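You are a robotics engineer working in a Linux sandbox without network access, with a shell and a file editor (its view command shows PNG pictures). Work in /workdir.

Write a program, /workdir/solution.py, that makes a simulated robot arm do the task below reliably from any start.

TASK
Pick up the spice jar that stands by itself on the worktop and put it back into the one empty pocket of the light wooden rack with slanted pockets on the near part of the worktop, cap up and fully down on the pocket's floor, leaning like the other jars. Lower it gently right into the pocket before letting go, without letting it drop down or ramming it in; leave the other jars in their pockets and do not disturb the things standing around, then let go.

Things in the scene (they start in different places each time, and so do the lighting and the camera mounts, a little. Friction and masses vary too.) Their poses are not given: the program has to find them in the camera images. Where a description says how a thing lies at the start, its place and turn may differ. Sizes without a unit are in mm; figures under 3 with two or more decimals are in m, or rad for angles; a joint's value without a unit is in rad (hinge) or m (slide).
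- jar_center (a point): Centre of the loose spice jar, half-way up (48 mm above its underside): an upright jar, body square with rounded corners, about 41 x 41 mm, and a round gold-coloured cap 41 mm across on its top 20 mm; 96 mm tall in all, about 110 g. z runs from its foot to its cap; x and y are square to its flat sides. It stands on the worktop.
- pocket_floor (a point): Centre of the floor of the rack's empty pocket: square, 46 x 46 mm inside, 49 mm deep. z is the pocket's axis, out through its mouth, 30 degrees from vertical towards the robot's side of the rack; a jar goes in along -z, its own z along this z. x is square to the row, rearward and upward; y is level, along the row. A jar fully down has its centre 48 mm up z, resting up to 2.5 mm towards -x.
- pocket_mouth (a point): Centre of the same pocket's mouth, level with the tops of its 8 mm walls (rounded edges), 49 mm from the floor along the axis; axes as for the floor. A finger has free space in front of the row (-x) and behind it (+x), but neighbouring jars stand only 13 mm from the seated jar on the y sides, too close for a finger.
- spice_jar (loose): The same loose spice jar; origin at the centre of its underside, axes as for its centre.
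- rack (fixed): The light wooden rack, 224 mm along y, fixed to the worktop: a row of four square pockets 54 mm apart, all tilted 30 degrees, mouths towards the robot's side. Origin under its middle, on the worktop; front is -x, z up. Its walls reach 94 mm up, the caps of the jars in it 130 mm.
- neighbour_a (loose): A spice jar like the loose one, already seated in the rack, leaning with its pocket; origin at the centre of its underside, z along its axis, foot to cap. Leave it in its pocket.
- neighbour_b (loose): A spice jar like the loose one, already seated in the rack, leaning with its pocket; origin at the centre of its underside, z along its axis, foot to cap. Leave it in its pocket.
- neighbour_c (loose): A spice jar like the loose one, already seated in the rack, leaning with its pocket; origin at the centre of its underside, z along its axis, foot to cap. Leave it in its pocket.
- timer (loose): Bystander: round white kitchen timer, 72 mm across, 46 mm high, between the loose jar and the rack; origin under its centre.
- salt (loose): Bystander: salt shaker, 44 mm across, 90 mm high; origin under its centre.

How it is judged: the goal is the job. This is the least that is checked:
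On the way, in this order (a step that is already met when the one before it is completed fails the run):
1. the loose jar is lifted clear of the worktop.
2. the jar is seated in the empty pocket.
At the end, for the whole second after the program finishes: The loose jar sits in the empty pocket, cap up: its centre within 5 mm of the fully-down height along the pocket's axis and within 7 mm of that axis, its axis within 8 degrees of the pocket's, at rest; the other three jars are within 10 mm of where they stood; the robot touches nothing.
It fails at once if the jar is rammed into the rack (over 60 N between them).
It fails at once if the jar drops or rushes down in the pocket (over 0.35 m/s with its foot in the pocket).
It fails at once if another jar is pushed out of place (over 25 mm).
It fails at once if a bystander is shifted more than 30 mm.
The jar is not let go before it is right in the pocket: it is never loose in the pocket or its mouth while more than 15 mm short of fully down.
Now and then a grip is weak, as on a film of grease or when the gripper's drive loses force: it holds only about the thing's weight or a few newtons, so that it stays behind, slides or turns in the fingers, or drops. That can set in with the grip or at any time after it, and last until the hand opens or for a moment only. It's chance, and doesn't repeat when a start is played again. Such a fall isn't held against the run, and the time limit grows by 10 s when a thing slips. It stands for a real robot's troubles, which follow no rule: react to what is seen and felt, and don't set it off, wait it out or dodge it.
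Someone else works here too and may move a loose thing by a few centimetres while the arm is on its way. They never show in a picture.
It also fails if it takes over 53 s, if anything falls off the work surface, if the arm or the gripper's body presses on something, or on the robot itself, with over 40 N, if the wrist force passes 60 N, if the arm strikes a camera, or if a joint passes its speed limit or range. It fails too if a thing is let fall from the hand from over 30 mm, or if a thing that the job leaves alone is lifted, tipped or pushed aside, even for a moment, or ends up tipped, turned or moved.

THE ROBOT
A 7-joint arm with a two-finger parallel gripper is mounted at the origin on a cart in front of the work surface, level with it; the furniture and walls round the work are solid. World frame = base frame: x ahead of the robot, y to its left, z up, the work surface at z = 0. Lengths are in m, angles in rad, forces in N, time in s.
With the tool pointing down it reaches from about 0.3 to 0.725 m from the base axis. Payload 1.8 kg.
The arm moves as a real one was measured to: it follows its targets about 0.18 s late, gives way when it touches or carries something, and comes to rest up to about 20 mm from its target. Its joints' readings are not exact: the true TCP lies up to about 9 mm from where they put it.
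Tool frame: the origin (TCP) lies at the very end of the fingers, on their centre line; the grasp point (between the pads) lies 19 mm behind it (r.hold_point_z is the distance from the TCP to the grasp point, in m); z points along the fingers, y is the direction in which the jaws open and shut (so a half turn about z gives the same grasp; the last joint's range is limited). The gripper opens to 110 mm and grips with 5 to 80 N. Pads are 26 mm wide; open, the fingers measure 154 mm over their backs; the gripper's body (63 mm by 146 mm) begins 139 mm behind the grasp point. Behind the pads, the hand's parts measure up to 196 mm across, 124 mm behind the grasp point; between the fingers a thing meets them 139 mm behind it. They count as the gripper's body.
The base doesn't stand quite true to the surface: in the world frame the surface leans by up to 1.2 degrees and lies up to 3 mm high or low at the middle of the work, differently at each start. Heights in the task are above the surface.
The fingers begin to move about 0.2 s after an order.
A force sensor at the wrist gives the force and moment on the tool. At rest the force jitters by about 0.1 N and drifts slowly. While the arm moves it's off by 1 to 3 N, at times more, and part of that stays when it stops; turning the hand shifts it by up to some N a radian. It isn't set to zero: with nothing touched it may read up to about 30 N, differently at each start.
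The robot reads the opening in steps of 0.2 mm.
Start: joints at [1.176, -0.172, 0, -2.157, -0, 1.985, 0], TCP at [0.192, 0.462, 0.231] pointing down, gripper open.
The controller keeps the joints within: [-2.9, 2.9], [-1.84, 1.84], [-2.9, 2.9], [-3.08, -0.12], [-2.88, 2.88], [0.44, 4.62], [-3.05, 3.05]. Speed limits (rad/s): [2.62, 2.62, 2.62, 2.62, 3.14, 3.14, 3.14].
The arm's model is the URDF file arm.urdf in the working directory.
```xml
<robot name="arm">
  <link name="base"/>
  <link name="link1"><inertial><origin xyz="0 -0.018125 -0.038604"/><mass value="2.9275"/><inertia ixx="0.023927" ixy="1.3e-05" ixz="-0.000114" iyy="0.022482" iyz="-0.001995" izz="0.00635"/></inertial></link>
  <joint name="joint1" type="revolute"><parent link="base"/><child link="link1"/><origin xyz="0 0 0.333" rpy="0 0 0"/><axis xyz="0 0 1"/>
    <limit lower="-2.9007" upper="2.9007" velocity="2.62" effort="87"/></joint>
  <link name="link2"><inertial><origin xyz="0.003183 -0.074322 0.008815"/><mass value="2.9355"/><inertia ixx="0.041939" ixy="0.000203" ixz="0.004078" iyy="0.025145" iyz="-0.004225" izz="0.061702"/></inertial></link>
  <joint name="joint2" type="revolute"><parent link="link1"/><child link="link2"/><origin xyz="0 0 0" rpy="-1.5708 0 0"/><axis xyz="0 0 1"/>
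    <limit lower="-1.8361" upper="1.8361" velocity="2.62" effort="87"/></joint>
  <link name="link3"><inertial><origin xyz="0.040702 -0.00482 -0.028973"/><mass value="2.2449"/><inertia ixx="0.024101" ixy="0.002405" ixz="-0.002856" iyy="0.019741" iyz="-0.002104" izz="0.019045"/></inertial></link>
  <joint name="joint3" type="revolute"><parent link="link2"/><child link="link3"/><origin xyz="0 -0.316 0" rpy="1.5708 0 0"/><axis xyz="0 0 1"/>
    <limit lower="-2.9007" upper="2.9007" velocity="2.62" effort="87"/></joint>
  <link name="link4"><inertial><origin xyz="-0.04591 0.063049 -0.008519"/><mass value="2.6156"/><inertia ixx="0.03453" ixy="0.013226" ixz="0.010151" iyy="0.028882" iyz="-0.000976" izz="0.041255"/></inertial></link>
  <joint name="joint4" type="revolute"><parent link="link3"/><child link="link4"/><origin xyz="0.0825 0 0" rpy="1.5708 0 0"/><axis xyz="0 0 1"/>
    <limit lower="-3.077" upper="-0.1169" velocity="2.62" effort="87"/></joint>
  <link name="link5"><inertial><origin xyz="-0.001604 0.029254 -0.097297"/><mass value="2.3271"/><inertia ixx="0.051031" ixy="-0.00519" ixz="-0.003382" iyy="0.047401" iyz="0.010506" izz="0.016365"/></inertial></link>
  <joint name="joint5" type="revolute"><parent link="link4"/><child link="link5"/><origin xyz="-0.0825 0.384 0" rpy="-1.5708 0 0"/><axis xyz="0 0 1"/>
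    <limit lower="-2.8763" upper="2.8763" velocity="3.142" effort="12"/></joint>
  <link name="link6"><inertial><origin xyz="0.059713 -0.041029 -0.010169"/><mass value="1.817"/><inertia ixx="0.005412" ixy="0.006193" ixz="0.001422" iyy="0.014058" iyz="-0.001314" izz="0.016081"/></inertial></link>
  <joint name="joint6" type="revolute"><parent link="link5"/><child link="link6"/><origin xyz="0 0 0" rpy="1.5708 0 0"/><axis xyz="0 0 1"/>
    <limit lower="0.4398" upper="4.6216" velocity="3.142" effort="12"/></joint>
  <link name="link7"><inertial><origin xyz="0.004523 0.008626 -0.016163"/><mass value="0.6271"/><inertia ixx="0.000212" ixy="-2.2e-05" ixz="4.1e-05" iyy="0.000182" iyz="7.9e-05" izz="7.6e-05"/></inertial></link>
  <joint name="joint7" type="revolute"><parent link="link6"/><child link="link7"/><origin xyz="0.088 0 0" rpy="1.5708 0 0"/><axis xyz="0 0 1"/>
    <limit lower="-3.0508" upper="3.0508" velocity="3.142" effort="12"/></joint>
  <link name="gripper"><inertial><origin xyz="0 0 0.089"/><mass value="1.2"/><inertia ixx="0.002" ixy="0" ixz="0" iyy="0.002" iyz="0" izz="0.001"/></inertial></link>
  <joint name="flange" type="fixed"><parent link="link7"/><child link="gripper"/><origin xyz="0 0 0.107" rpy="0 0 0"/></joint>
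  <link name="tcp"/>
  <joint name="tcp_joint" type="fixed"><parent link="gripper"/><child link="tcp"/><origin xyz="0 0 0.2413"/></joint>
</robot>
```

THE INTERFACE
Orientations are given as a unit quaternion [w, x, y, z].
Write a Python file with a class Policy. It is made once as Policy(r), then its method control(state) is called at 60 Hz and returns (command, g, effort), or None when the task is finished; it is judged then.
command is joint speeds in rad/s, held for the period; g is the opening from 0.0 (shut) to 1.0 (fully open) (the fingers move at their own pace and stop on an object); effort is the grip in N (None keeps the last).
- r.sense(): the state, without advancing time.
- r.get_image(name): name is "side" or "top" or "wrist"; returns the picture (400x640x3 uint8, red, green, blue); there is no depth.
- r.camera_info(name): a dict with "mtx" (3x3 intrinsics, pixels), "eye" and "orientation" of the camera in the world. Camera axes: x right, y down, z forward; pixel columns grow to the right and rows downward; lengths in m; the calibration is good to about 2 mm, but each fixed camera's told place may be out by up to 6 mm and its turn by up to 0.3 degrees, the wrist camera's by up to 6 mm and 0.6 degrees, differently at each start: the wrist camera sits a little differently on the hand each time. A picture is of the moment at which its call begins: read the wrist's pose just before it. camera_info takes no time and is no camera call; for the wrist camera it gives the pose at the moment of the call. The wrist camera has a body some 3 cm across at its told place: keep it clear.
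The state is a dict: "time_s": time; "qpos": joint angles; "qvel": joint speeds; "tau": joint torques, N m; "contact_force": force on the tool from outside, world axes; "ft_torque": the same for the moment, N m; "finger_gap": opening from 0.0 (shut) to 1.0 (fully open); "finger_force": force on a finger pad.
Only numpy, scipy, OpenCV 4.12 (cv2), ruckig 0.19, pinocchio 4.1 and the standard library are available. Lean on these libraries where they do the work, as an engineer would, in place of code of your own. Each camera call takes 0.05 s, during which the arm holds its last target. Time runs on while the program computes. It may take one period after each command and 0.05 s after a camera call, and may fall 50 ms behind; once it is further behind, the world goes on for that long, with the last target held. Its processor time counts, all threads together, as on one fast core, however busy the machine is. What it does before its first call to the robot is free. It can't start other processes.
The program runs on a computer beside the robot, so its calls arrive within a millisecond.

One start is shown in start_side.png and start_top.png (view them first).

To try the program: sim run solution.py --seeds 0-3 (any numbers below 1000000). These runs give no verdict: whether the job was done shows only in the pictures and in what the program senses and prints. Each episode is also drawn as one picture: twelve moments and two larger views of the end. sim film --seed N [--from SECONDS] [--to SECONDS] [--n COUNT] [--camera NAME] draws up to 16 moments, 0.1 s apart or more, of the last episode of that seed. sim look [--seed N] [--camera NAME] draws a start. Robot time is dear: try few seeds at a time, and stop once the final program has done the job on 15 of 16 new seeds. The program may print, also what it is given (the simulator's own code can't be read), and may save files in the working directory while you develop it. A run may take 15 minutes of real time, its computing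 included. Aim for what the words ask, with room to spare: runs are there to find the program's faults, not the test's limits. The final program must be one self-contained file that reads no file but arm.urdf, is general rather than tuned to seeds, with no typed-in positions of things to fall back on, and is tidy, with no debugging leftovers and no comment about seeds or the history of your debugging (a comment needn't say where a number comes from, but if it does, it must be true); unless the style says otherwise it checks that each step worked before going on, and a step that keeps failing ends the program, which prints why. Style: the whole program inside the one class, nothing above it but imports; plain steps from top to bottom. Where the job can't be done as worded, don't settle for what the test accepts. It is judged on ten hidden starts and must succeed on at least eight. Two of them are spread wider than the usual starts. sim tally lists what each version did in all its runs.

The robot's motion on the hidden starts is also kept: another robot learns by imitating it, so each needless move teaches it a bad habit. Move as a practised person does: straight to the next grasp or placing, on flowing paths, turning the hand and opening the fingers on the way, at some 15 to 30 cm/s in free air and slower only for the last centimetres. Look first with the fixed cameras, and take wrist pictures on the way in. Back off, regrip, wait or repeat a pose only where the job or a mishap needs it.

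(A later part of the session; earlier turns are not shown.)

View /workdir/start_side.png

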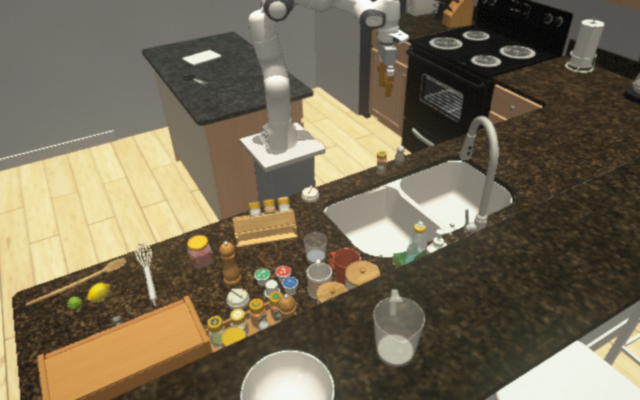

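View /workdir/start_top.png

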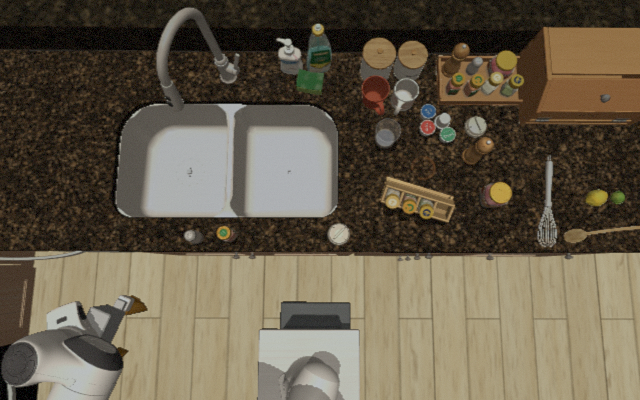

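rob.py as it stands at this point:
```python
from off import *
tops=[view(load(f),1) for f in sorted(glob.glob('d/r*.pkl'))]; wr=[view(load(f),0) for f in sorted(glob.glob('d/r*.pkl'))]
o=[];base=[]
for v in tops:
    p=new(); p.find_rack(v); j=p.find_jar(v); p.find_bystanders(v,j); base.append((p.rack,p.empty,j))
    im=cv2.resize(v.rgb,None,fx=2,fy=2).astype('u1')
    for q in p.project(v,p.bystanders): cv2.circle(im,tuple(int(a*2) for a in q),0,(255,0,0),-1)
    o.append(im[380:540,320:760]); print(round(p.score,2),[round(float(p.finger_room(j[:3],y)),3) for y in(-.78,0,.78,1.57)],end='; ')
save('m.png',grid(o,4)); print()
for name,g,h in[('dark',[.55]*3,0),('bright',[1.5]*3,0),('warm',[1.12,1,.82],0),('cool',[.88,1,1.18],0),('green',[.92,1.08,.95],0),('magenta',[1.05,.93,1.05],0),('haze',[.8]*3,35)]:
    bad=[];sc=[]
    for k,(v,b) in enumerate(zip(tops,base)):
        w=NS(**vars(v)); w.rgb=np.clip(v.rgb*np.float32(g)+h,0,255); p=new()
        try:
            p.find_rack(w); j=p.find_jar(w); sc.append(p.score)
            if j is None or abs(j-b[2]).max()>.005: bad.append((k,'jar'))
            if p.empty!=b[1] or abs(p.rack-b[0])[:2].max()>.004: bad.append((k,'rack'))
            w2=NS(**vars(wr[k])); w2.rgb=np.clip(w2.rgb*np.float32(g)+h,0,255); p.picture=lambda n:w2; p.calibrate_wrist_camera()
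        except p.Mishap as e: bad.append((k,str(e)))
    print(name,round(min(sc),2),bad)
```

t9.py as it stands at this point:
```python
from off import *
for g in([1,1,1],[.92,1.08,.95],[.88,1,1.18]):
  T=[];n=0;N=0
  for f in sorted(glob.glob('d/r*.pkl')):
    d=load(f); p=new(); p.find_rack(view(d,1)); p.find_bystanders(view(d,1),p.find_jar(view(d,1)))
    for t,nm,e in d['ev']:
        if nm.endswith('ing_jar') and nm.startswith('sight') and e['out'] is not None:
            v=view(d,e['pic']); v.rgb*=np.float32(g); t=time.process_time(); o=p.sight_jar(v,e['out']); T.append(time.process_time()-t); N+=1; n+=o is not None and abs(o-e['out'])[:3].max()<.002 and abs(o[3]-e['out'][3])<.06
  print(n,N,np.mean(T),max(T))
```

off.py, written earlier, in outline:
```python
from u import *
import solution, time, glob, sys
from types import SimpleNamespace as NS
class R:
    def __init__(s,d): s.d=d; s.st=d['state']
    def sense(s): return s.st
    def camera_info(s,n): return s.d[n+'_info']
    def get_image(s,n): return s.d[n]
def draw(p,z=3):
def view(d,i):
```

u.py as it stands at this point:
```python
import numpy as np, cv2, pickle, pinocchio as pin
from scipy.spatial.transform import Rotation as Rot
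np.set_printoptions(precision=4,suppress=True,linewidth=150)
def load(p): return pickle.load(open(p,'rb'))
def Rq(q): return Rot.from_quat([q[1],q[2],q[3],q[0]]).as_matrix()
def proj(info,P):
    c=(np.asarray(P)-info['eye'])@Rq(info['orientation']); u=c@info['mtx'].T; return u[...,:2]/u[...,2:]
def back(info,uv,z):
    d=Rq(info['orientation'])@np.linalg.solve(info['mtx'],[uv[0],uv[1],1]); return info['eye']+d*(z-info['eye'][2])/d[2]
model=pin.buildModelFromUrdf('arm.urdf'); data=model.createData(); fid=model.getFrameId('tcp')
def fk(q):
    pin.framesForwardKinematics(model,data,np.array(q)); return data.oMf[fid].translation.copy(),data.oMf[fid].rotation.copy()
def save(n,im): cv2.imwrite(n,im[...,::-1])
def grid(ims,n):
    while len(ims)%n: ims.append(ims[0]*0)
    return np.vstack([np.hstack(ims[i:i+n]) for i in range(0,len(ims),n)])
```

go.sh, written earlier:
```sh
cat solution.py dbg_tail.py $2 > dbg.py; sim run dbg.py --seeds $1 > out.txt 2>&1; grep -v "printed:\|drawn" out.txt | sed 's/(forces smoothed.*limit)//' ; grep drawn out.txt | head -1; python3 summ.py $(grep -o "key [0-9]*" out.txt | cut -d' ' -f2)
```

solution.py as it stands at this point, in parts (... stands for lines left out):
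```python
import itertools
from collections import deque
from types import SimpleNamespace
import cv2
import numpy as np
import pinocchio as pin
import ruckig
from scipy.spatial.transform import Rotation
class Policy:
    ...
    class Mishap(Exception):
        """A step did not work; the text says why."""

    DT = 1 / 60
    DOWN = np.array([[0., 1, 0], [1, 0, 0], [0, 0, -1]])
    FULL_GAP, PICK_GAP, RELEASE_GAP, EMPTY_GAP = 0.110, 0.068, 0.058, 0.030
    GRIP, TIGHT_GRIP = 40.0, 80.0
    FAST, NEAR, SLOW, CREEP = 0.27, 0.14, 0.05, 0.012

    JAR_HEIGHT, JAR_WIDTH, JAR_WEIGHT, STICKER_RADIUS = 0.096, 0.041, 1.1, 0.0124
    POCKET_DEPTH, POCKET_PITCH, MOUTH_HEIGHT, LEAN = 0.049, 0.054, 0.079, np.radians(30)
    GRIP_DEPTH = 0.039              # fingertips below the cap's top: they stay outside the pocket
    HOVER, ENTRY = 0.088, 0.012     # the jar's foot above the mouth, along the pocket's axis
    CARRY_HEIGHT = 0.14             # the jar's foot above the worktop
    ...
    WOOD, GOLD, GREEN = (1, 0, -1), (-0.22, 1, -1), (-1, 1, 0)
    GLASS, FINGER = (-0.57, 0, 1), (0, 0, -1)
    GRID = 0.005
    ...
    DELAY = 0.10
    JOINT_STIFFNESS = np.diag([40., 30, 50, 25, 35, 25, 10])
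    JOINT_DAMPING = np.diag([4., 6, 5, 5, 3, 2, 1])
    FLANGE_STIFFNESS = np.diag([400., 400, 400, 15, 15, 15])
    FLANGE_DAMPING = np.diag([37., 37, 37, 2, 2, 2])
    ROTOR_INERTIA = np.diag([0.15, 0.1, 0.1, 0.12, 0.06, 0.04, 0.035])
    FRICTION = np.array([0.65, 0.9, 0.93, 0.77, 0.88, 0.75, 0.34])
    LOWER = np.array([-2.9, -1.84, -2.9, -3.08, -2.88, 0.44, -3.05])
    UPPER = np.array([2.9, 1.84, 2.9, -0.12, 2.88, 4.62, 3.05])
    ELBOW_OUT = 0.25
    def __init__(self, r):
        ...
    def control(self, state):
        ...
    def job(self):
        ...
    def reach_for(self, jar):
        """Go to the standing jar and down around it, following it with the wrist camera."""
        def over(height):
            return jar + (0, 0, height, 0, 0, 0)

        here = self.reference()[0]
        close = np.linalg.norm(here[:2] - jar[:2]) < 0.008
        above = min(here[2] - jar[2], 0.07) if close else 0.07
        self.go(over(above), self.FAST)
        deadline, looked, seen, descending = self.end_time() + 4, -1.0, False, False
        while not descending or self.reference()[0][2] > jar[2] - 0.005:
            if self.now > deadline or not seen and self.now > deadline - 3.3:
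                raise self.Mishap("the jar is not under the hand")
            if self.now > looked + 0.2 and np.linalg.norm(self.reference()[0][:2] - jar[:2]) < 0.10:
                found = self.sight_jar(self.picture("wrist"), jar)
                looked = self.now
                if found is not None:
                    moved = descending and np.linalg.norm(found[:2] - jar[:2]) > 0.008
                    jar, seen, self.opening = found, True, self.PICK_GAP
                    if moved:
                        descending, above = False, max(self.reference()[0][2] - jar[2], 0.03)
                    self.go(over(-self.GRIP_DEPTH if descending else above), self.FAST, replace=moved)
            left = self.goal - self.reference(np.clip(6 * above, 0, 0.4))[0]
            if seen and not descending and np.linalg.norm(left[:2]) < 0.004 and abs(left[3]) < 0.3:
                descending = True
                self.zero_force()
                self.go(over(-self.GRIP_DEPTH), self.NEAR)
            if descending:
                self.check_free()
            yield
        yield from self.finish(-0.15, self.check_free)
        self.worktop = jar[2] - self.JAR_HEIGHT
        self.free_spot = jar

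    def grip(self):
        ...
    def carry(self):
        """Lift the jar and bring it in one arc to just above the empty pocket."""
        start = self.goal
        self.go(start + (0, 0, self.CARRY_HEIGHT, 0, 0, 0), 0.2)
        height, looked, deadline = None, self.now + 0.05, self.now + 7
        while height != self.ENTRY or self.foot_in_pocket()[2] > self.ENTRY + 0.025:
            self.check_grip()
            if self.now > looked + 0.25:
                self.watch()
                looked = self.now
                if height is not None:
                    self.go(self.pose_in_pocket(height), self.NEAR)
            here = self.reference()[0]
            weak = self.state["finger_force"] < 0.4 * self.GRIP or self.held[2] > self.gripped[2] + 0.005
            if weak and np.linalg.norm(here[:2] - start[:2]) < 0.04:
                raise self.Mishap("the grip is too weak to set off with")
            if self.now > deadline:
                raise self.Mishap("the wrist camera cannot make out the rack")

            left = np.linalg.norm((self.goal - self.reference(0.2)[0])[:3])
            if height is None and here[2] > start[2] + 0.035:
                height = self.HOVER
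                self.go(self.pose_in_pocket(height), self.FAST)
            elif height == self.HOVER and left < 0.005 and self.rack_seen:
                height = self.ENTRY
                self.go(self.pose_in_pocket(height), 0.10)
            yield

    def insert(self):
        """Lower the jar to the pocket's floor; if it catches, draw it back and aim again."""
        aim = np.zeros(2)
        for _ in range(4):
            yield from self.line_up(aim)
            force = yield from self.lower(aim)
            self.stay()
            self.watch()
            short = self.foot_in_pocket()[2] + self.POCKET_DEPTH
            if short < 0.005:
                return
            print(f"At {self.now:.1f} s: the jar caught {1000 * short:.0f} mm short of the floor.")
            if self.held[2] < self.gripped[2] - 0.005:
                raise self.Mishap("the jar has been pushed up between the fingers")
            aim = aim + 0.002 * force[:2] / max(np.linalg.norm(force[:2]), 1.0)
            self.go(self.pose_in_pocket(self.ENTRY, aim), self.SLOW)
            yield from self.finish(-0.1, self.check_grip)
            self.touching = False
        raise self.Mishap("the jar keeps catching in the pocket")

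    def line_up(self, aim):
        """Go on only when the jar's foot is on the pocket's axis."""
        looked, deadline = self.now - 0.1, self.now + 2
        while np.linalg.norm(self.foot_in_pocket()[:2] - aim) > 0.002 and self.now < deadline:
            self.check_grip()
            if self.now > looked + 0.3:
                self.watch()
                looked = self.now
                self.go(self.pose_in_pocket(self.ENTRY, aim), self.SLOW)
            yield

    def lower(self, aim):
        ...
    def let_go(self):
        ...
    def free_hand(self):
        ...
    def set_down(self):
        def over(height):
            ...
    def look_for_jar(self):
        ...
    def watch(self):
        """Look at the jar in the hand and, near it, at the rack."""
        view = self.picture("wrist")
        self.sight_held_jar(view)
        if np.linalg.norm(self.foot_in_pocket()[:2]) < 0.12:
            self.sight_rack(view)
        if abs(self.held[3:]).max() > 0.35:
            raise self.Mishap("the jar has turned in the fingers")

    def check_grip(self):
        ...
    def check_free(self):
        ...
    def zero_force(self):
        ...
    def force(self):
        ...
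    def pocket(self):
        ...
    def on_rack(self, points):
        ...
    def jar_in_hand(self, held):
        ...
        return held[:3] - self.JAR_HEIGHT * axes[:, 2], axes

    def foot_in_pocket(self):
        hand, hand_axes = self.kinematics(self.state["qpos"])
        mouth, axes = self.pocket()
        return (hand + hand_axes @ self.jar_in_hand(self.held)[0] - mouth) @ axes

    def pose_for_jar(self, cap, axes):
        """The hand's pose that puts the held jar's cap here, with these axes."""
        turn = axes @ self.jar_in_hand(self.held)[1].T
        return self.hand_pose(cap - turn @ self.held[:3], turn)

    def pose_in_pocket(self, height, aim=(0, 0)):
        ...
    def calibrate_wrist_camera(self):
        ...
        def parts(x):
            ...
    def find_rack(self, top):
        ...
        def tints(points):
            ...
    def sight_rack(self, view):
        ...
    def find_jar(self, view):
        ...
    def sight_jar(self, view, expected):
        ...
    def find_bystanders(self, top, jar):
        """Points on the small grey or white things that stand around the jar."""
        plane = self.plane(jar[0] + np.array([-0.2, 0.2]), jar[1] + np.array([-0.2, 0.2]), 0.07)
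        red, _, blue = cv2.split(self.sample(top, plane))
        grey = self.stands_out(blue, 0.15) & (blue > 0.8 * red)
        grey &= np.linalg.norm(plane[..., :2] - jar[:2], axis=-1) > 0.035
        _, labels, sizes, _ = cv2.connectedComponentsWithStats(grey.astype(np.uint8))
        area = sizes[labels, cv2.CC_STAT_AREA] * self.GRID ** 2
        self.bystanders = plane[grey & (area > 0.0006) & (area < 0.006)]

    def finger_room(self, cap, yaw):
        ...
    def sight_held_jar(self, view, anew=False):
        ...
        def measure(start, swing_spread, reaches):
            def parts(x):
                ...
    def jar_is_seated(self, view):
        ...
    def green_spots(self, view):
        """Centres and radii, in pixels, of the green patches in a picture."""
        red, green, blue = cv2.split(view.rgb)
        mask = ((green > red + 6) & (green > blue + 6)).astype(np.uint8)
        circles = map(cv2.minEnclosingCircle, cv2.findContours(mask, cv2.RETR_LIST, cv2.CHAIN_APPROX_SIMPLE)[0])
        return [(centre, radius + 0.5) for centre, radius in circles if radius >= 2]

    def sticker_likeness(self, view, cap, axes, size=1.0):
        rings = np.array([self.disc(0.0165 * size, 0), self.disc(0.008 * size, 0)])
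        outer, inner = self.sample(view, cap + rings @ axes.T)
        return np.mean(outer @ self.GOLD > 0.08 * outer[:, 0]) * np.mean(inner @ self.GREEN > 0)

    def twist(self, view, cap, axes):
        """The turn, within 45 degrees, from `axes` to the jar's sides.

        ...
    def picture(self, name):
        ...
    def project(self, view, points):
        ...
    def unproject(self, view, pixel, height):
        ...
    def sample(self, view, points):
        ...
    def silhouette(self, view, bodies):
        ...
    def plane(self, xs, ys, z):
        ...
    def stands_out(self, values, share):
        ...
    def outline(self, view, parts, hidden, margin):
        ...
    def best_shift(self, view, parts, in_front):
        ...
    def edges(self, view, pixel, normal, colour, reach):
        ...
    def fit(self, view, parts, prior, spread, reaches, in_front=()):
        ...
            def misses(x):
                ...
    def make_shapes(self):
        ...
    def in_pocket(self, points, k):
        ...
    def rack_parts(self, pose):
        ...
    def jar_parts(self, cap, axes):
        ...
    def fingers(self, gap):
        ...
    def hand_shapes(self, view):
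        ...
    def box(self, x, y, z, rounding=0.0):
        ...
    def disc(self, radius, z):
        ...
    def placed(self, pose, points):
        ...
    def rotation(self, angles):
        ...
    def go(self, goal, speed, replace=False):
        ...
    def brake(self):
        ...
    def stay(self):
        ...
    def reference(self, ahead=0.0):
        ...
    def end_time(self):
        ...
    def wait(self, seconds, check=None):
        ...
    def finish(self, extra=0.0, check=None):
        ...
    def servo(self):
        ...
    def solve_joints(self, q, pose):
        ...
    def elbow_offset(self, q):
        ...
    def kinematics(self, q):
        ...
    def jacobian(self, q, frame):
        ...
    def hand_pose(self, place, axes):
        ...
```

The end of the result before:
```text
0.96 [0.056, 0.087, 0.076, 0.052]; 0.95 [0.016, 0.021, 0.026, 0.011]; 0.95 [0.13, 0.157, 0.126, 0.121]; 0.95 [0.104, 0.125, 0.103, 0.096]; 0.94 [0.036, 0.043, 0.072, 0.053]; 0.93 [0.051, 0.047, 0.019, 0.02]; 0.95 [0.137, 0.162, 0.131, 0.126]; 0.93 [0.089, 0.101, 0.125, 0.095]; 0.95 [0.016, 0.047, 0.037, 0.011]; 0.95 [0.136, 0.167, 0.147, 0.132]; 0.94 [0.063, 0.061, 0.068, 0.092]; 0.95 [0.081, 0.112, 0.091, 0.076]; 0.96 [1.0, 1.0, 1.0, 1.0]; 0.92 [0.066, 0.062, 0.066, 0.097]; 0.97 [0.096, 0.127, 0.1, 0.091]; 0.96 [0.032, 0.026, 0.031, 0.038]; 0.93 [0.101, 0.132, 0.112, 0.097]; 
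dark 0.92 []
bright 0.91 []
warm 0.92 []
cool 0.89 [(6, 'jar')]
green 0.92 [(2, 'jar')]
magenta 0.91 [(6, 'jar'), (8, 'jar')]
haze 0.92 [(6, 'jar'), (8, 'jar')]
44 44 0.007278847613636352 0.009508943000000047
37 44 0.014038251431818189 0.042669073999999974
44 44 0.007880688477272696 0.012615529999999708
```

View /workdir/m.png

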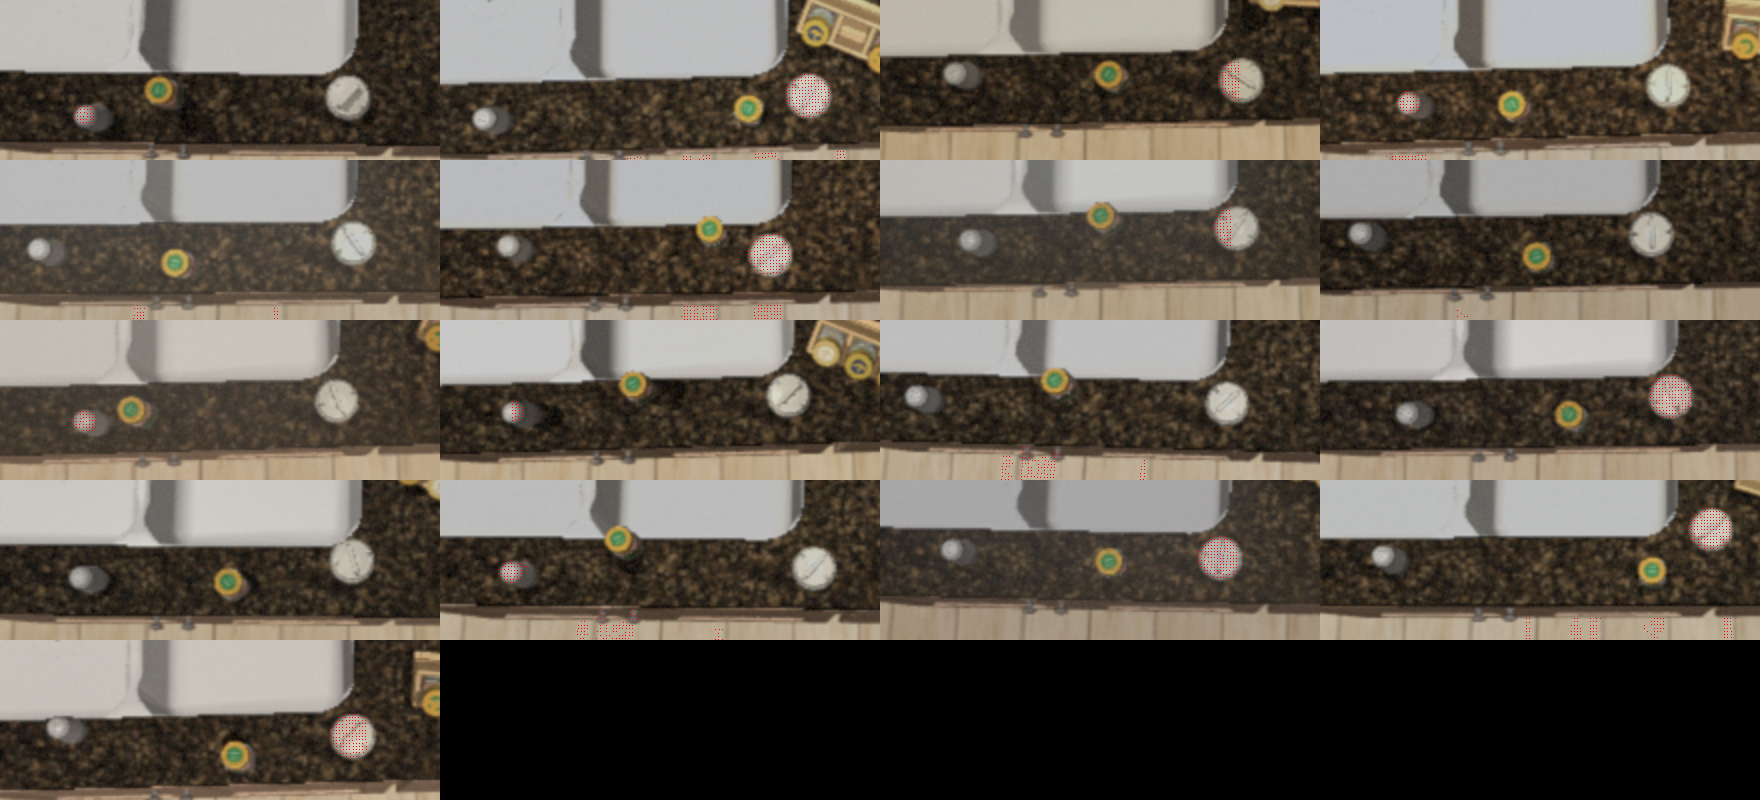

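```bash
cd /workdir; python3 - <<'E'
s=open('solution.py').read()
def rep(a,b):
    global s
    assert s.count(a)>=1,a
    s=s.replace(a,b)
rep("self.stands_out(blue, 0.15)","self.stands_out(blue, 0.09)")
rep('''        return np.mean(outer @ self.GOLD > 0.08 * outer[:, 0]) * np.mean(inner @ self.GREEN > 0)
''','''        red, green, blue = outer.T
        gold = (red > green) & (green - blue > 0.15 * red) & (red > 1.15 * np.median(inner[:, 0]))
        return np.mean(gold) * np.mean(inner @ self.GREEN > 0)
''')
rep("((green > red + 6) & (green > blue + 6))","((green > 1.05 * red + 3) & (green > blue + 5))")
rep("    def sticker_likeness(self, view, cap, axes, size=1.0):\n",'''    def sticker_likeness(self, view, cap, axes, size=1.0):
        """From 0 to 1, how much this place looks like a green disc in a gold ring."""
''')
open('solution.py','w').write(s)
E
OMP_NUM_THREADS=1 python3 rob.py; OMP_NUM_THREADS=1 python3 t9.py; python3 - <<'E'
from off import *
for g in([1,1,1],[.92,1.08,.95],[1.1,1,.85]):
 for f in sorted(glob.glob('d/r*.pkl')):
    v=view(load(f),1); v.rgb*=np.float32(g); p=new(); p.find_rack(v); L=[]; o=p.sticker_likeness
    p.sticker_likeness=lambda *a:(L.append(o(*a)),L[-1])[1]; p.find_jar(v); print(np.round(sorted(L)[::-1][:2],2),end='')
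 print()
E
```

```text
0.96 [0.051, 0.077, 0.072, 0.048]; 0.95 [0.016, 0.021, 0.026, 0.011]; 0.95 [0.13, 0.157, 0.126, 0.121]; 0.95 [0.098, 0.125, 0.1, 0.091]; 0.94 [0.036, 0.043, 0.072, 0.053]; 0.93 [0.051, 0.047, 0.019, 0.02]; 0.95 [0.137, 0.162, 0.131, 0.126]; 0.93 [0.089, 0.101, 0.125, 0.095]; 0.95 [0.006, 0.037, 0.033, 0.002]; 0.95 [0.131, 0.162, 0.143, 0.127]; 0.94 [0.063, 0.056, 0.063, 0.092]; 0.95 [0.081, 0.112, 0.091, 0.076]; 0.96 [1.0, 1.0, 1.0, 1.0]; 0.92 [0.066, 0.062, 0.071, 0.097]; 0.97 [0.096, 0.124, 0.1, 0.091]; 0.96 [0.032, 0.026, 0.031, 0.038]; 0.93 [0.101, 0.132, 0.111, 0.096]; 
dark 0.92 []
bright 0.91 []
warm 0.92 []
cool 0.89 []
green 0.92 []
magenta 0.91 []
haze 0.92 []
44 44 0.007843777772727255 0.010606526999999977
44 44 0.01264247004545452 0.03211081899999968
44 44 0.007310425681818106 0.008869962999999537
[1.   0.19][1.][1.][1.][1.][1.][1.][1.][1.][1.][1.][1.][1.][1.][1.][1.][1.]
[1.   0.25][0.78 0.  ][1.   0.31][0.97 0.  ][0.75 0.17][0.66 0.09][0.75 0.16][1.   0.24][1.   0.28][0.81 0.22][0.78 0.59][1.   0.11][1.   0.37][0.97 0.14][0.91 0.14][1. 0.][1.   0.11]
[1.][1.][1.][1.][1.][1.][1.][1.][1.][1.][1.][1.][1.][1.][1.][1.][1.]
```

```bash
cd /workdir; cp solution.py sol_hooks.py; sed -i '/self\.dbg=/d; /self\.score=/d; /self\.unlike=/d; /self\.lastfit=/d' solution.py
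cat > inj.py <<'E'
_Dbg=Policy
class Policy(_Dbg):
    bias=np.zeros(3); done=False
    def pocket(s):
        m,A=super().pocket(); return m+A@s.bias,A
    def control(s,st):
        ph=getattr(s,'phase','')
        if s.key in('4420','10312') and not s.done:
            s.bias=np.array([.006,0,0] if s.key=='4420' else [0,-.006,0]); s.done=True
        if s.key=='3034' and ph=='carry' and s.now<4:
            s.t0=getattr(s,'t0',s.now)
            if s.now>s.t0+.25: st=dict(st,finger_force=3.)
        return super().control(st)
    def watch(s):
        super().watch()
        if s.key=='8518' and not s.done and s.now>5: s.done=True; raise s.Mishap('injected turn')
E
bash go.sh 10,11,15,14 inj.py
```

```text
seed 10: ran (12.17 s)
  peaks : {'wrist_N': 13.62, 'joint_speed': 0.32}
    At 7.0 s: the jar caught 48 mm short of the floor.
    The jar is in its pocket.
    key 4420 empty 1 reach_for@0.1 grip@2.8 carry@3.2 insert@6.6 let_go@9.6
seed 11: stopped at 41.16 s: the program stopped with an error, or used up its computing time (41.16 s, 0.06 s of it while the program computed)
  peaks : {'wrist_N': 21.0, 'joint_speed': 0.55}
    Traceback (most recent call last):
      File "/workdir/dbg.py", line 920, in control
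        return super().control(st)
               ~~~~~~~~~~~~~~~^^^^
      File "/workdir/dbg.py", line 903, in control
        if o is None: s.dump()
                      ~~~~~~^^
      File "/workdir/dbg.py", line 907, in dump
        _pk.dump(dict(log=s.log,pics=s.pics,ev=s.ev,empty=s.empty,mount=s.mount),open(f'd/r{s.key}.pkl','wb'))
        ~~~~~~~~^^^^^^^^^^^^^^^^^^^^^^^^^^^^^^^^^^^^^^^^^^^^^^^^^^^^^^^^^^^^^^^^^^^^^^^^^^^^^^^^^^^^^^^^^^^^^^
    OSError: [Errno 27] File too large
    At 6.9 s: the jar caught 44 mm short of the floor.
    At 8.1 s: the jar caught 44 mm short of the floor.
    At 9.4 s: the jar caught 45 mm short of the floor.
    At 10.6 s: the jar caught 45 mm short of the floor.
    At 11.1 s: the jar keeps catching in the pocket.
    At 17.6 s: the grip is too weak to set off with.
    At 24.0 s: the jar caught 45 mm short of the floor.
    At 25.1 s: the jar caught 45 mm short of the floor.
    At 26.2 s: the jar caught 45 mm short of the floor.
    At 27.3 s: the jar caught 45 mm short of the floor.
    At 27.9 s: the jar keeps catching in the pocket.
    At 37.5 s: the jar caught 45 mm short of the floor.
    The jar is in its pocket.
    key 10312 empty 2 reach_for@0.1 grip@2.8 carry@3.2 insert@6.3 free_hand@11.1 set_down@11.1 look_for_jar@16.3 reach_for@16.3 grip@16.9 carry@17.3 free_hand@17.6 set_down@17.6 look_for_jar@19.5 reach_for@19.5 grip@19.9 carry@20.2 insert@23.4 free_hand@27.9 set_down@27.9 look_for_jar@33.0 reach_for@33.1 grip@33.4 carry@33.8 insert@36.9 let_go@39.9
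seed 15: ran (13.86 s, 0.11 s of it while the program computed)
  peaks : {'wrist_N': 7.62, 'joint_speed': 0.29}
    At 3.4 s: the grip is too weak to set off with.
    The jar is in its pocket.
    key 3034 empty 1 reach_for@0.1 grip@2.8 carry@3.1 free_hand@3.4 set_down@3.4 look_for_jar@5.1 reach_for@5.2 grip@5.5 carry@5.9 insert@9.4 let_go@11.2
seed 14: ran (17.41 s, 0.14 s of it while the program computed)
  peaks : {'wrist_N': 3.27, 'joint_speed': 0.29}
    At 5.1 s: injected turn.
    The jar is in its pocket.
    key 8518 empty 1 reach_for@0.1 grip@2.8 carry@3.1 free_hand@5.1 set_down@5.1 look_for_jar@9.4 reach_for@9.4 grip@9.7 carry@10.1 insert@12.9 let_go@14.7
4 run
seed 10 drawn, picture: /workdir/pics/film_48_10.png
4420 T10.9 jar [ 6. -5.  7.] held [  0.4  -0.1 -38.3  10.8] [  0.   -0.3 -37.   10.8] entry [-0.9  0.6] end [ -3.9   0.2 -50.8] err {'rea': 4.4, 'gri': 0.6, 'car': 4.4, 'ins': 4.6, 'let': 4.1} gap 38.6 ff 40
Traceback (most recent call last):
  File "/workdir/summ.py", line 4, in <module>
    d=load(f'd/r{f}.pkl'); L=d['log']; T=np.array([l['now'] for l in L]); Q=np.array([l['ref'] for l in L])
  File "/workdir/u.py", line 4, in load
    def load(p): return pickle.load(open(p,'rb'))
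                        ~~~~~~~~~~~^^^^^^^^^^^^^^
_pickle.UnpicklingError: pickle data was truncated
```

```bash
cd /workdir; rm d/r10312.pkl; python3 - <<'E'
s=open('solution.py').read()
def rep(a,b):
    global s
    assert s.count(a)>=1,a
    s=s.replace(a,b)
rep('''        """Lower the jar to the pocket's floor; if it catches, draw it back and aim again."""
        aim = np.zeros(2)
        for _ in range(4):
''','''        """Lower the jar to the pocket's floor.

        If it catches, draw it back and aim where the rim pushed it or, failing that, to each
        side in turn.
        """
        aim = np.zeros(2)
        for next_side in 0.0035 * np.array([(0, 1), (0, -1), (1, 0), (-1, 0), (0, 0)]):
''')
rep('''            aim = aim + 0.002 * force[:2] / max(np.linalg.norm(force[:2]), 1.0)
''','''            sideways = np.linalg.norm(force[:2])
            aim = aim + 0.0025 * force[:2] / sideways if sideways > max(3.0, 0.35 * force[2]) else next_side
''')
open('solution.py','w').write(s)
E
sed -i "s/        _pk.dump(dict(log=s.log,pics=s.pics,/        _pk.dump(dict(log=s.log,pics=s.pics[:45],/" dbg_tail.py; bash go.sh 11,17 inj.py
cat > spd.py <<'E'
from u import *
import sys,re
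ims=[]
for f in re.findall(r'key (\d+)',open('out.txt').read())[-2:]:
    L=load(f'd/r{f}.pkl')['log']; t=np.array([l['time_s'] for l in L]); P=np.array([fk(l['qpos'])[0] for l in L]); v=np.linalg.norm(np.gradient(P,t,axis=0),axis=1)
    im=np.full((560,1500,3),255,'u1')
    for k in range(5): cv2.line(im,(0,300-k*70),(1500,300-k*70),(210,)*3)
    for k in range(13): cv2.line(im,(k*120,0),(k*120,560),(210,)*3)
    pl=lambda y,c:cv2.polylines(im,[np.c_[t[:len(y)]*120,y].astype('i4')],False,c,1,cv2.LINE_AA)
    pl(300-v*700,(255,0,0)); pl(300-P[:,2]*700,(0,0,255)); C=np.array([l['cmd'] for l in L[:-1]])
    for j,c in((0,(200,0,0)),(1,(0,150,0)),(3,(0,0,200)),(5,(0,0,0))): pl(440-C[:,j]*55,c)
    ims.append(im)
save('m.png',grid(ims,1))
E
python3 spd.py
```

View /workdir/m.png

```text
seed 11: ran (12.04 s, 0.12 s of it while the program computed)
  peaks : {'wrist_N': 10.07, 'joint_speed': 0.31}
    At 7.0 s: the jar caught 44 mm short of the floor.
    The jar is in its pocket.
    key 10312 empty 2 reach_for@0.1 grip@2.8 carry@3.2 insert@6.4 let_go@9.4
seed 17: ran (10.72 s)
  peaks : {'wrist_N': 5.43, 'joint_speed': 0.32}
    The jar is in its pocket.
    key 17296 empty 2 reach_for@0.1 grip@3.0 carry@3.4 insert@6.2 let_go@8.1
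2 run
seed 11 drawn, picture: /workdir/pics/film_50_11.png
10312 T10.7 jar [16. -0. -3.] held [  0.4  -0.5 -37.4  -0.9] [ -0.3  -0.4 -32.2  -4.1] entry [0.3 0.7] end [  0.3   4.2 -50.3] err {'rea': 4.4, 'gri': 0.4, 'car': 4.1, 'ins': 4.3, 'let': 2.3} gap 36.5 ff 9
17296 T9.4 jar [13. -6.  8.] held [  0.1   0.3 -38.8  21.7] [ -0.2   0.2 -37.7  22. ] entry [-0.6  0. ] end [  0.5   0.9 -49.7] err {'rea': 4.5, 'gri': 1.5, 'car': 6.4, 'ins': 2.2, 'let': 2.2} gap 38.6 ff 40
```

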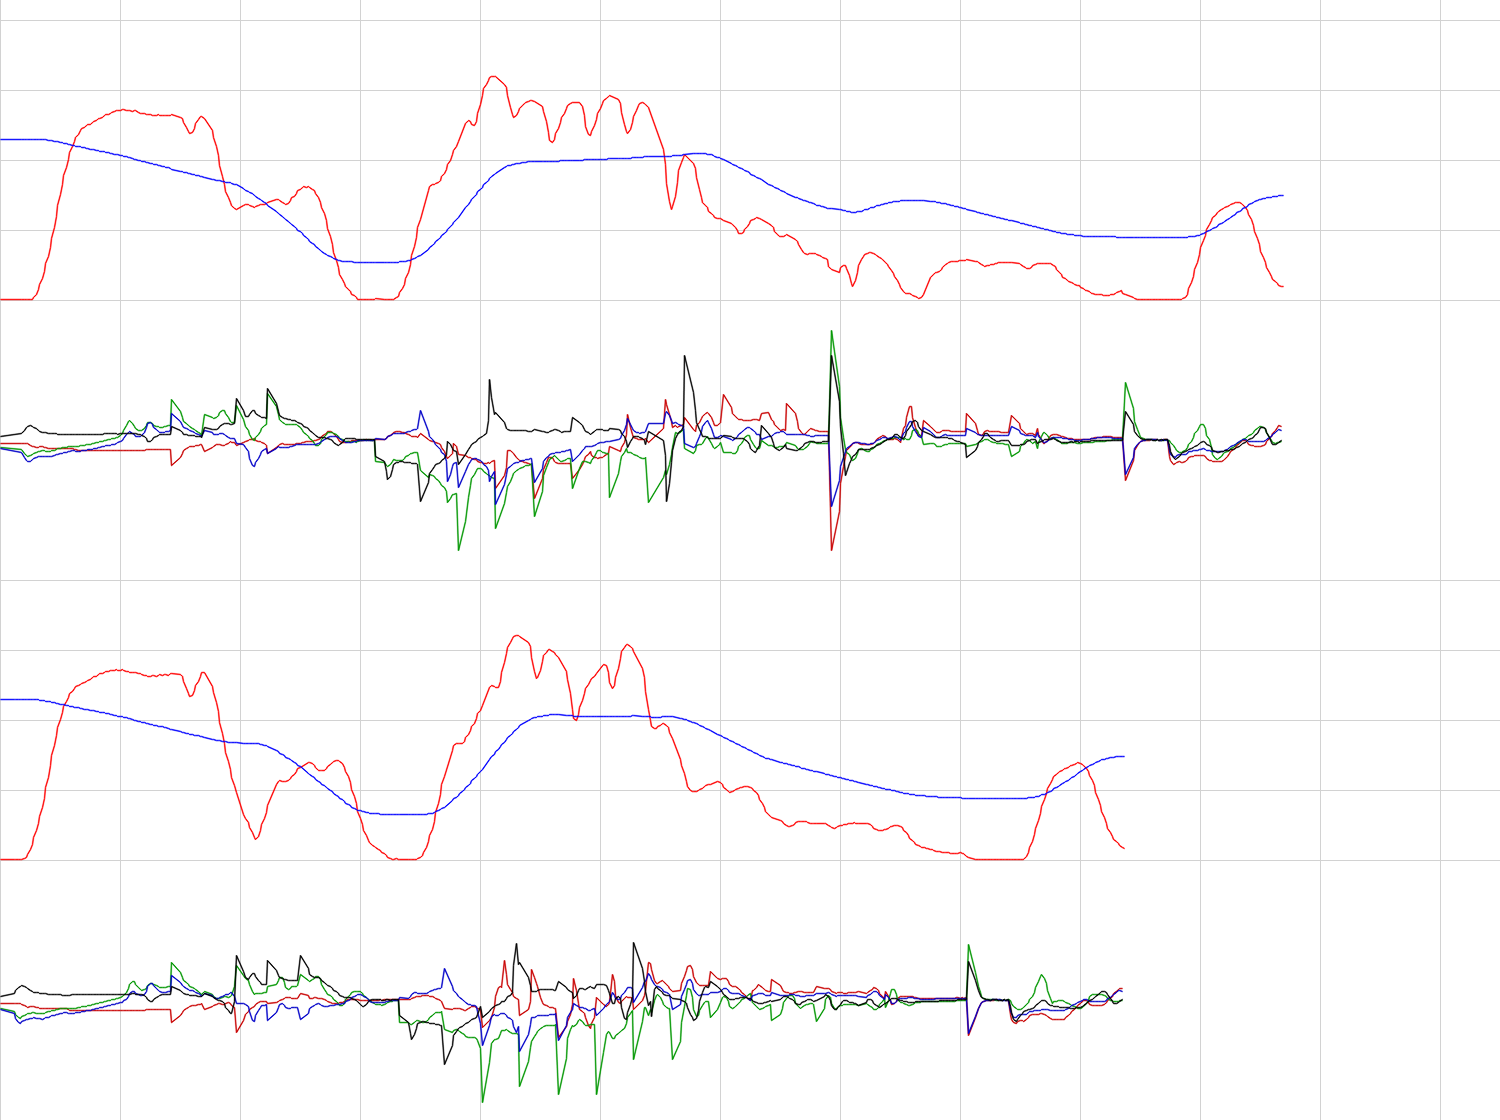

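```bash
cd /workdir; python3 - <<'E'
s=open('solution.py').read()
def rep(a,b):
    global s
    assert s.count(a)>=1,a
    s=s.replace(a,b)
rep('''            self.check_grip()
            if self.now > looked + 0.25:
                self.watch()
                looked = self.now
                if height is not None:
                    self.go(self.pose_in_pocket(height), self.NEAR)
            here = self.reference()[0]
''','''            self.check_grip()
            here = self.reference()[0]
            under_way = height is not None and not self.near_pocket()
            if self.now > looked + (0.6 if under_way else 0.25):
                self.watch()
                looked = self.now
                if height is not None:
                    self.go(self.pose_in_pocket(height), self.NEAR)
''')
rep("        if np.linalg.norm(self.foot_in_pocket()[:2]) < 0.12:\n","        if self.near_pocket():\n")
rep('''    def pose_for_jar(''','''    def near_pocket(self):
        return np.linalg.norm(self.foot_in_pocket()[:2]) < 0.10

    def pose_for_jar(''')
rep("FAST, NEAR, SLOW, CREEP = 0.27, 0.14, 0.05, 0.012","FAST, LIFT, NEAR, SLOW, CREEP = 0.26, 0.19, 0.14, 0.05, 0.012")
rep("self.CARRY_HEIGHT, 0, 0, 0), 0.2)","self.CARRY_HEIGHT, 0, 0, 0), self.LIFT)")
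rep('''        deadline, looked, seen, descending = self.end_time() + 4, -1.0, False, False
''','''        arrival, looked, seen, descending = self.end_time(), -1.0, False, False
''')
rep("if self.now > deadline or not seen and self.now > deadline - 3.3:","if self.now > arrival + (4.0 if seen else 0.7):")
open('solution.py','w').write(s)
E
sed -n 1,345p solution.py; awk 'length>120' solution.py; wc -l solution.py
```

```text
import itertools
from collections import deque
from types import SimpleNamespace

import cv2
import numpy as np
import pinocchio as pin
import ruckig
from scipy.spatial.transform import Rotation


class Policy:
    """Puts the loose spice jar back into the rack's empty pocket.

    The job is the generator `job`; each `yield` is one control period. Things are located by
    fitting their outlines to the pictures. A pose is [x, y, z, yaw, pitch, roll]. The hand's
    has zero angles with the fingers down and the jaws along x; the jar's is that of the top of
    its cap; the rack's is that of the middle of its row of mouths. `held` is the jar in the
    hand: the top of its cap in the tool frame, its swing about the jaws' axis and its twist.
    """

    class Mishap(Exception):
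        """A step did not work; the text says why."""

    DT = 1 / 60
    DOWN = np.array([[0., 1, 0], [1, 0, 0], [0, 0, -1]])
    FULL_GAP, PICK_GAP, RELEASE_GAP, EMPTY_GAP = 0.110, 0.068, 0.058, 0.030
    GRIP, TIGHT_GRIP = 40.0, 80.0
    FAST, LIFT, NEAR, SLOW, CREEP = 0.26, 0.19, 0.14, 0.05, 0.012

    JAR_HEIGHT, JAR_WIDTH, JAR_WEIGHT, STICKER_RADIUS = 0.096, 0.041, 1.1, 0.0124
    POCKET_DEPTH, POCKET_PITCH, MOUTH_HEIGHT, LEAN = 0.049, 0.054, 0.079, np.radians(30)
    GRIP_DEPTH = 0.039              # fingertips below the cap's top: they stay outside the pocket
    HOVER, ENTRY = 0.088, 0.012     # the jar's foot above the mouth, along the pocket's axis
    CARRY_HEIGHT = 0.14             # the jar's foot above the worktop

    # Weights on red, green and blue that make a thing brighter than what is around it.
    WOOD, GOLD, GREEN = (1, 0, -1), (-0.22, 1, -1), (-1, 1, 0)
    GLASS, FINGER = (-0.57, 0, 1), (0, 0, -1)
    GRID = 0.005

    # A model of the arm's servo that agrees with its recorded motion.
    DELAY = 0.10
    JOINT_STIFFNESS = np.diag([40., 30, 50, 25, 35, 25, 10])
    JOINT_DAMPING = np.diag([4., 6, 5, 5, 3, 2, 1])
    FLANGE_STIFFNESS = np.diag([400., 400, 400, 15, 15, 15])
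    FLANGE_DAMPING = np.diag([37., 37, 37, 2, 2, 2])
    ROTOR_INERTIA = np.diag([0.15, 0.1, 0.1, 0.12, 0.06, 0.04, 0.035])
    FRICTION = np.array([0.65, 0.9, 0.93, 0.77, 0.88, 0.75, 0.34])
    LOWER = np.array([-2.9, -1.84, -2.9, -3.08, -2.88, 0.44, -3.05])
    UPPER = np.array([2.9, 1.84, 2.9, -0.12, 2.88, 4.62, 3.05])
    ELBOW_OUT = 0.25

    def __init__(self, r):
        self.r = r
        self.model = pin.buildModelFromUrdf("arm.urdf")
        self.data = self.model.createData()
        self.tcp = self.model.getFrameId("tcp")
        self.flange = self.model.getFrameId("gripper")
        self.make_shapes()
        self.mount = (np.eye(3), np.zeros(3))
        self.opening, self.effort = self.FULL_GAP, self.GRIP
        self.held = None
        self.worktop = 0.0
        self.touching = False
        self.forces = deque(maxlen=15)
        self.steps = self.job()

        self.state = r.sense()
        self.now = self.state["time_s"]
        self.q_sent = self.state["qpos"].copy()
        self.q_trim = np.zeros(7)
        self.stay()
        self.home = self.goal.copy()

    def control(self, state):
        stood_still = max(state["time_s"] - self.now - self.DT, 0.0)   # during a long computation
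        self.strokes = [(start + stood_still, stroke) for start, stroke in self.strokes]
        self.state, self.now = state, state["time_s"]
        self.forces.append(state["contact_force"])
        try:
            next(self.steps)
        except StopIteration:
            return None
        except self.Mishap as why:
            print(f"Giving up: {why}.")
            return None
        return self.servo(), self.opening / self.FULL_GAP, self.effort

    # ------------------------------------------------------------------ the job

    def job(self):
        self.calibrate_wrist_camera()
        top = self.picture("top")
        self.find_rack(top)
        jar = self.find_jar(top)
        if jar is None:
            raise self.Mishap("the loose jar is not to be seen")
        self.find_bystanders(top, jar)

        for _ in range(5):
            try:
                yield from self.reach_for(jar)
                yield from self.grip()
                yield from self.carry()
                yield from self.insert()
                yield from self.let_go()
                print("The jar is in its pocket.")
                return
            except self.Mishap as why:
                print(f"At {self.now:.1f} s: {why}.")
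            yield from self.free_hand()
            jar = yield from self.look_for_jar()
            if jar is None:
                print("The jar is in its pocket.")
                return
        raise self.Mishap("five tries have failed")

    def reach_for(self, jar):
        """Go to the standing jar and down around it, following it with the wrist camera."""
        def over(height):
            return jar + (0, 0, height, 0, 0, 0)

        here = self.reference()[0]
        close = np.linalg.norm(here[:2] - jar[:2]) < 0.008
        above = min(here[2] - jar[2], 0.07) if close else 0.07
        self.go(over(above), self.FAST)
        arrival, looked, seen, descending = self.end_time(), -1.0, False, False
        while not descending or self.reference()[0][2] > jar[2] - 0.005:
            if self.now > arrival + (4.0 if seen else 0.7):
                raise self.Mishap("the jar is not under the hand")
            if self.now > looked + 0.2 and np.linalg.norm(self.reference()[0][:2] - jar[:2]) < 0.10:
                found = self.sight_jar(self.picture("wrist"), jar)
                looked = self.now
                if found is not None:
                    moved = descending and np.linalg.norm(found[:2] - jar[:2]) > 0.008
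                    jar, seen, self.opening = found, True, self.PICK_GAP
                    if moved:
                        descending, above = False, max(self.reference()[0][2] - jar[2], 0.03)
                    self.go(over(-self.GRIP_DEPTH if descending else above), self.FAST, replace=moved)
            left = self.goal - self.reference(np.clip(6 * above, 0, 0.4))[0]
            if seen and not descending and np.linalg.norm(left[:2]) < 0.004 and abs(left[3]) < 0.3:
                descending = True
                self.zero_force()
                self.go(over(-self.GRIP_DEPTH), self.NEAR)
            if descending:
                self.check_free()
            yield
        yield from self.finish(-0.15, self.check_free)
        self.worktop = jar[2] - self.JAR_HEIGHT
        self.free_spot = jar

    def grip(self):
        self.opening, self.effort = 0.0, self.GRIP
        yield from self.wait(0.3)
        deadline = self.now + 0.4
        while self.state["finger_force"] < 0.5 * self.GRIP and self.now < deadline:
            yield
        self.held = np.array([0, 0, -self.GRIP_DEPTH, 0, 0])
        self.sight_held_jar(self.picture("wrist"), anew=True)
        self.gripped = self.held
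        if self.state["finger_gap"] * self.FULL_GAP > self.JAR_WIDTH + 0.003:
            raise self.Mishap("the fingers are not on the jar's flat sides")

    def carry(self):
        """Lift the jar and bring it in one arc to just above the empty pocket."""
        start = self.goal
        self.go(start + (0, 0, self.CARRY_HEIGHT, 0, 0, 0), self.LIFT)
        height, looked, deadline = None, self.now + 0.05, self.now + 7
        while height != self.ENTRY or self.foot_in_pocket()[2] > self.ENTRY + 0.025:
            self.check_grip()
            here = self.reference()[0]
            under_way = height is not None and not self.near_pocket()
            if self.now > looked + (0.6 if under_way else 0.25):
                self.watch()
                looked = self.now
                if height is not None:
                    self.go(self.pose_in_pocket(height), self.NEAR)
            weak = self.state["finger_force"] < 0.4 * self.GRIP or self.held[2] > self.gripped[2] + 0.005
            if weak and np.linalg.norm(here[:2] - start[:2]) < 0.04:
                raise self.Mishap("the grip is too weak to set off with")
            if self.now > deadline:
                raise self.Mishap("the wrist camera cannot make out the rack")

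            left = np.linalg.norm((self.goal - self.reference(0.2)[0])[:3])
            if height is None and here[2] > start[2] + 0.035:
                height = self.HOVER
                self.go(self.pose_in_pocket(height), self.FAST)
            elif height == self.HOVER and left < 0.005 and self.rack_seen:
                height = self.ENTRY
                self.go(self.pose_in_pocket(height), 0.10)
            yield

    def insert(self):
        """Lower the jar to the pocket's floor.

        If it catches, draw it back and aim where the rim pushed it or, failing that, to each
        side in turn.
        """
        aim = np.zeros(2)
        for next_side in 0.0035 * np.array([(0, 1), (0, -1), (1, 0), (-1, 0), (0, 0)]):
            yield from self.line_up(aim)
            force = yield from self.lower(aim)
            self.stay()
            self.watch()
            short = self.foot_in_pocket()[2] + self.POCKET_DEPTH
            if short < 0.005:
                return
            print(f"At {self.now:.1f} s: the jar caught {1000 * short:.0f} mm short of the floor.")
            if self.held[2] < self.gripped[2] - 0.005:
                raise self.Mishap("the jar has been pushed up between the fingers")
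            sideways = np.linalg.norm(force[:2])
            aim = aim + 0.0025 * force[:2] / sideways if sideways > max(3.0, 0.35 * force[2]) else next_side
            self.go(self.pose_in_pocket(self.ENTRY, aim), self.SLOW)
            yield from self.finish(-0.1, self.check_grip)
            self.touching = False
        raise self.Mishap("the jar keeps catching in the pocket")

    def line_up(self, aim):
        """Go on only when the jar's foot is on the pocket's axis."""
        looked, deadline = self.now - 0.1, self.now + 2
        while np.linalg.norm(self.foot_in_pocket()[:2] - aim) > 0.002 and self.now < deadline:
            self.check_grip()
            if self.now > looked + 0.3:
                self.watch()
                looked = self.now
                self.go(self.pose_in_pocket(self.ENTRY, aim), self.SLOW)
            yield

    def lower(self, aim):
        """Move down the pocket, creeping at the end, until the jar meets something.

        Returns the force on it in the pocket's axes.
        """
        self.zero_force()
        height, looked, creeping = 0.005 - self.POCKET_DEPTH, self.now - 0.15, False
        self.go(self.pose_in_pocket(height, aim), self.SLOW)
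        while True:
            self.check_grip()
            foot = self.foot_in_pocket()[2]
            force = self.force() @ self.pocket()[1]
            self.touching = np.linalg.norm(force) > 2.5
            if force[2] > (3.0 if foot < 0.005 - self.POCKET_DEPTH else 8.0) or not self.strokes:
                return force
            if self.now > looked + 0.3 and foot > -0.03:
                self.watch()
                looked = self.now
                self.go(self.pose_in_pocket(height, aim), self.SLOW)
            if not creeping and np.linalg.norm((self.goal - self.reference(0.1)[0])[:3]) < 0.001:
                creeping, height = True, -self.POCKET_DEPTH - 0.009
                self.go(self.pose_in_pocket(height, aim), self.CREEP)
            yield

    def let_go(self):
        self.opening, self.held = self.RELEASE_GAP, None
        yield from self.wait(0.3)
        self.touching = False
        self.go(self.goal + np.r_[0.07 * self.pocket()[1][:, 2], 0, 0, 0], self.NEAR)
        yield from self.finish()
        if not self.jar_is_seated(self.picture("wrist")):
            raise self.Mishap("the jar does not sit in its pocket")

    def free_hand(self):
        """After a mishap: stop, stand the jar where it stood if it is still held, and open."""
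        self.brake()
        self.touching = False
        if self.held is not None:
            try:
                yield from self.set_down()
            except self.Mishap as why:
                print(f"At {self.now:.1f} s: {why}.")
                self.brake()
        self.opening, self.held = self.PICK_GAP, None
        yield from self.wait(0.45)

    def set_down(self):
        def over(height):
            return self.pose_for_jar(self.free_spot[:3] + (0, 0, height), self.rotation(self.free_spot[3:]))

        if np.linalg.norm((self.goal - over(0))[:2]) > 0.05:
            yield from self.wait(0.4, self.check_grip)
            if np.linalg.norm(self.foot_in_pocket()[:2]) < 0.03:
                self.go(self.pose_in_pocket(self.HOVER), self.NEAR)
            else:
                self.go(np.r_[self.goal[:2], max(self.goal[2], over(self.CARRY_HEIGHT)[2]), self.goal[3:]], self.NEAR)
            yield from self.finish(-0.3, self.check_grip)
            self.go(over(self.CARRY_HEIGHT), self.FAST)
            yield from self.finish(-0.3, self.check_grip)
        self.zero_force()
        while True:
            self.check_grip()
            self.watch()
            hand, axes = self.kinematics(self.state["qpos"])
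            clear = (hand + axes @ self.jar_in_hand(self.held)[0])[2] - self.worktop
            if clear < 0.002:
                return self.brake()
            if self.force()[2] > 6:
                return self.stay()
            self.go(over(-0.002), np.clip(2.5 * clear, 0.02, self.NEAR), replace=True)
            yield from self.wait(0.15, self.check_grip)

    def look_for_jar(self):
        """The jar's pose after a mishap, or None if it has ended up seated in its pocket."""
        view = self.picture("wrist")
        jar = self.find_jar(view)
        if jar is not None and np.linalg.norm(jar[:2] - self.goal[:2]) < 0.008 and abs(self.goal[4]) < 0.1:
            return np.r_[jar[:3], self.goal[3], 0, 0]

        backed_off = self.goal - np.r_[0.07 * view.hand_axes[:, 2], 0, 0, 0]
        aloft = np.r_[self.goal[:2], 0.28, 0, 0, 0]
        for camera, pose, speed in (("wrist", backed_off, self.NEAR), ("wrist", aloft, self.FAST),
                                    ("top", self.home, self.FAST)):
            self.go(pose, speed)
            yield from self.finish(-0.1)
            self.opening = self.FULL_GAP
            view = self.picture(camera)
            if self.jar_is_seated(view):
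                return None
            jar = self.find_jar(view)
            if jar is not None:
                return jar
        raise self.Mishap("the jar is neither in its pocket nor standing on the worktop")

    def watch(self):
        """Look at the jar in the hand and, near it, at the rack."""
        view = self.picture("wrist")
        self.sight_held_jar(view)
        if self.near_pocket():
            self.sight_rack(view)
        if abs(self.held[3:]).max() > 0.35:
            raise self.Mishap("the jar has turned in the fingers")

    def check_grip(self):
        if self.state["finger_gap"] * self.FULL_GAP < self.EMPTY_GAP:
            self.held = None
            raise self.Mishap("the jar has slipped from the fingers")

    def check_free(self):
        if np.linalg.norm(self.force()) > 14:
            self.stay()
            raise self.Mishap("the hand has met something")

    def zero_force(self):
        self.force_zero = np.mean(self.forces, axis=0)

881 solution.py
```

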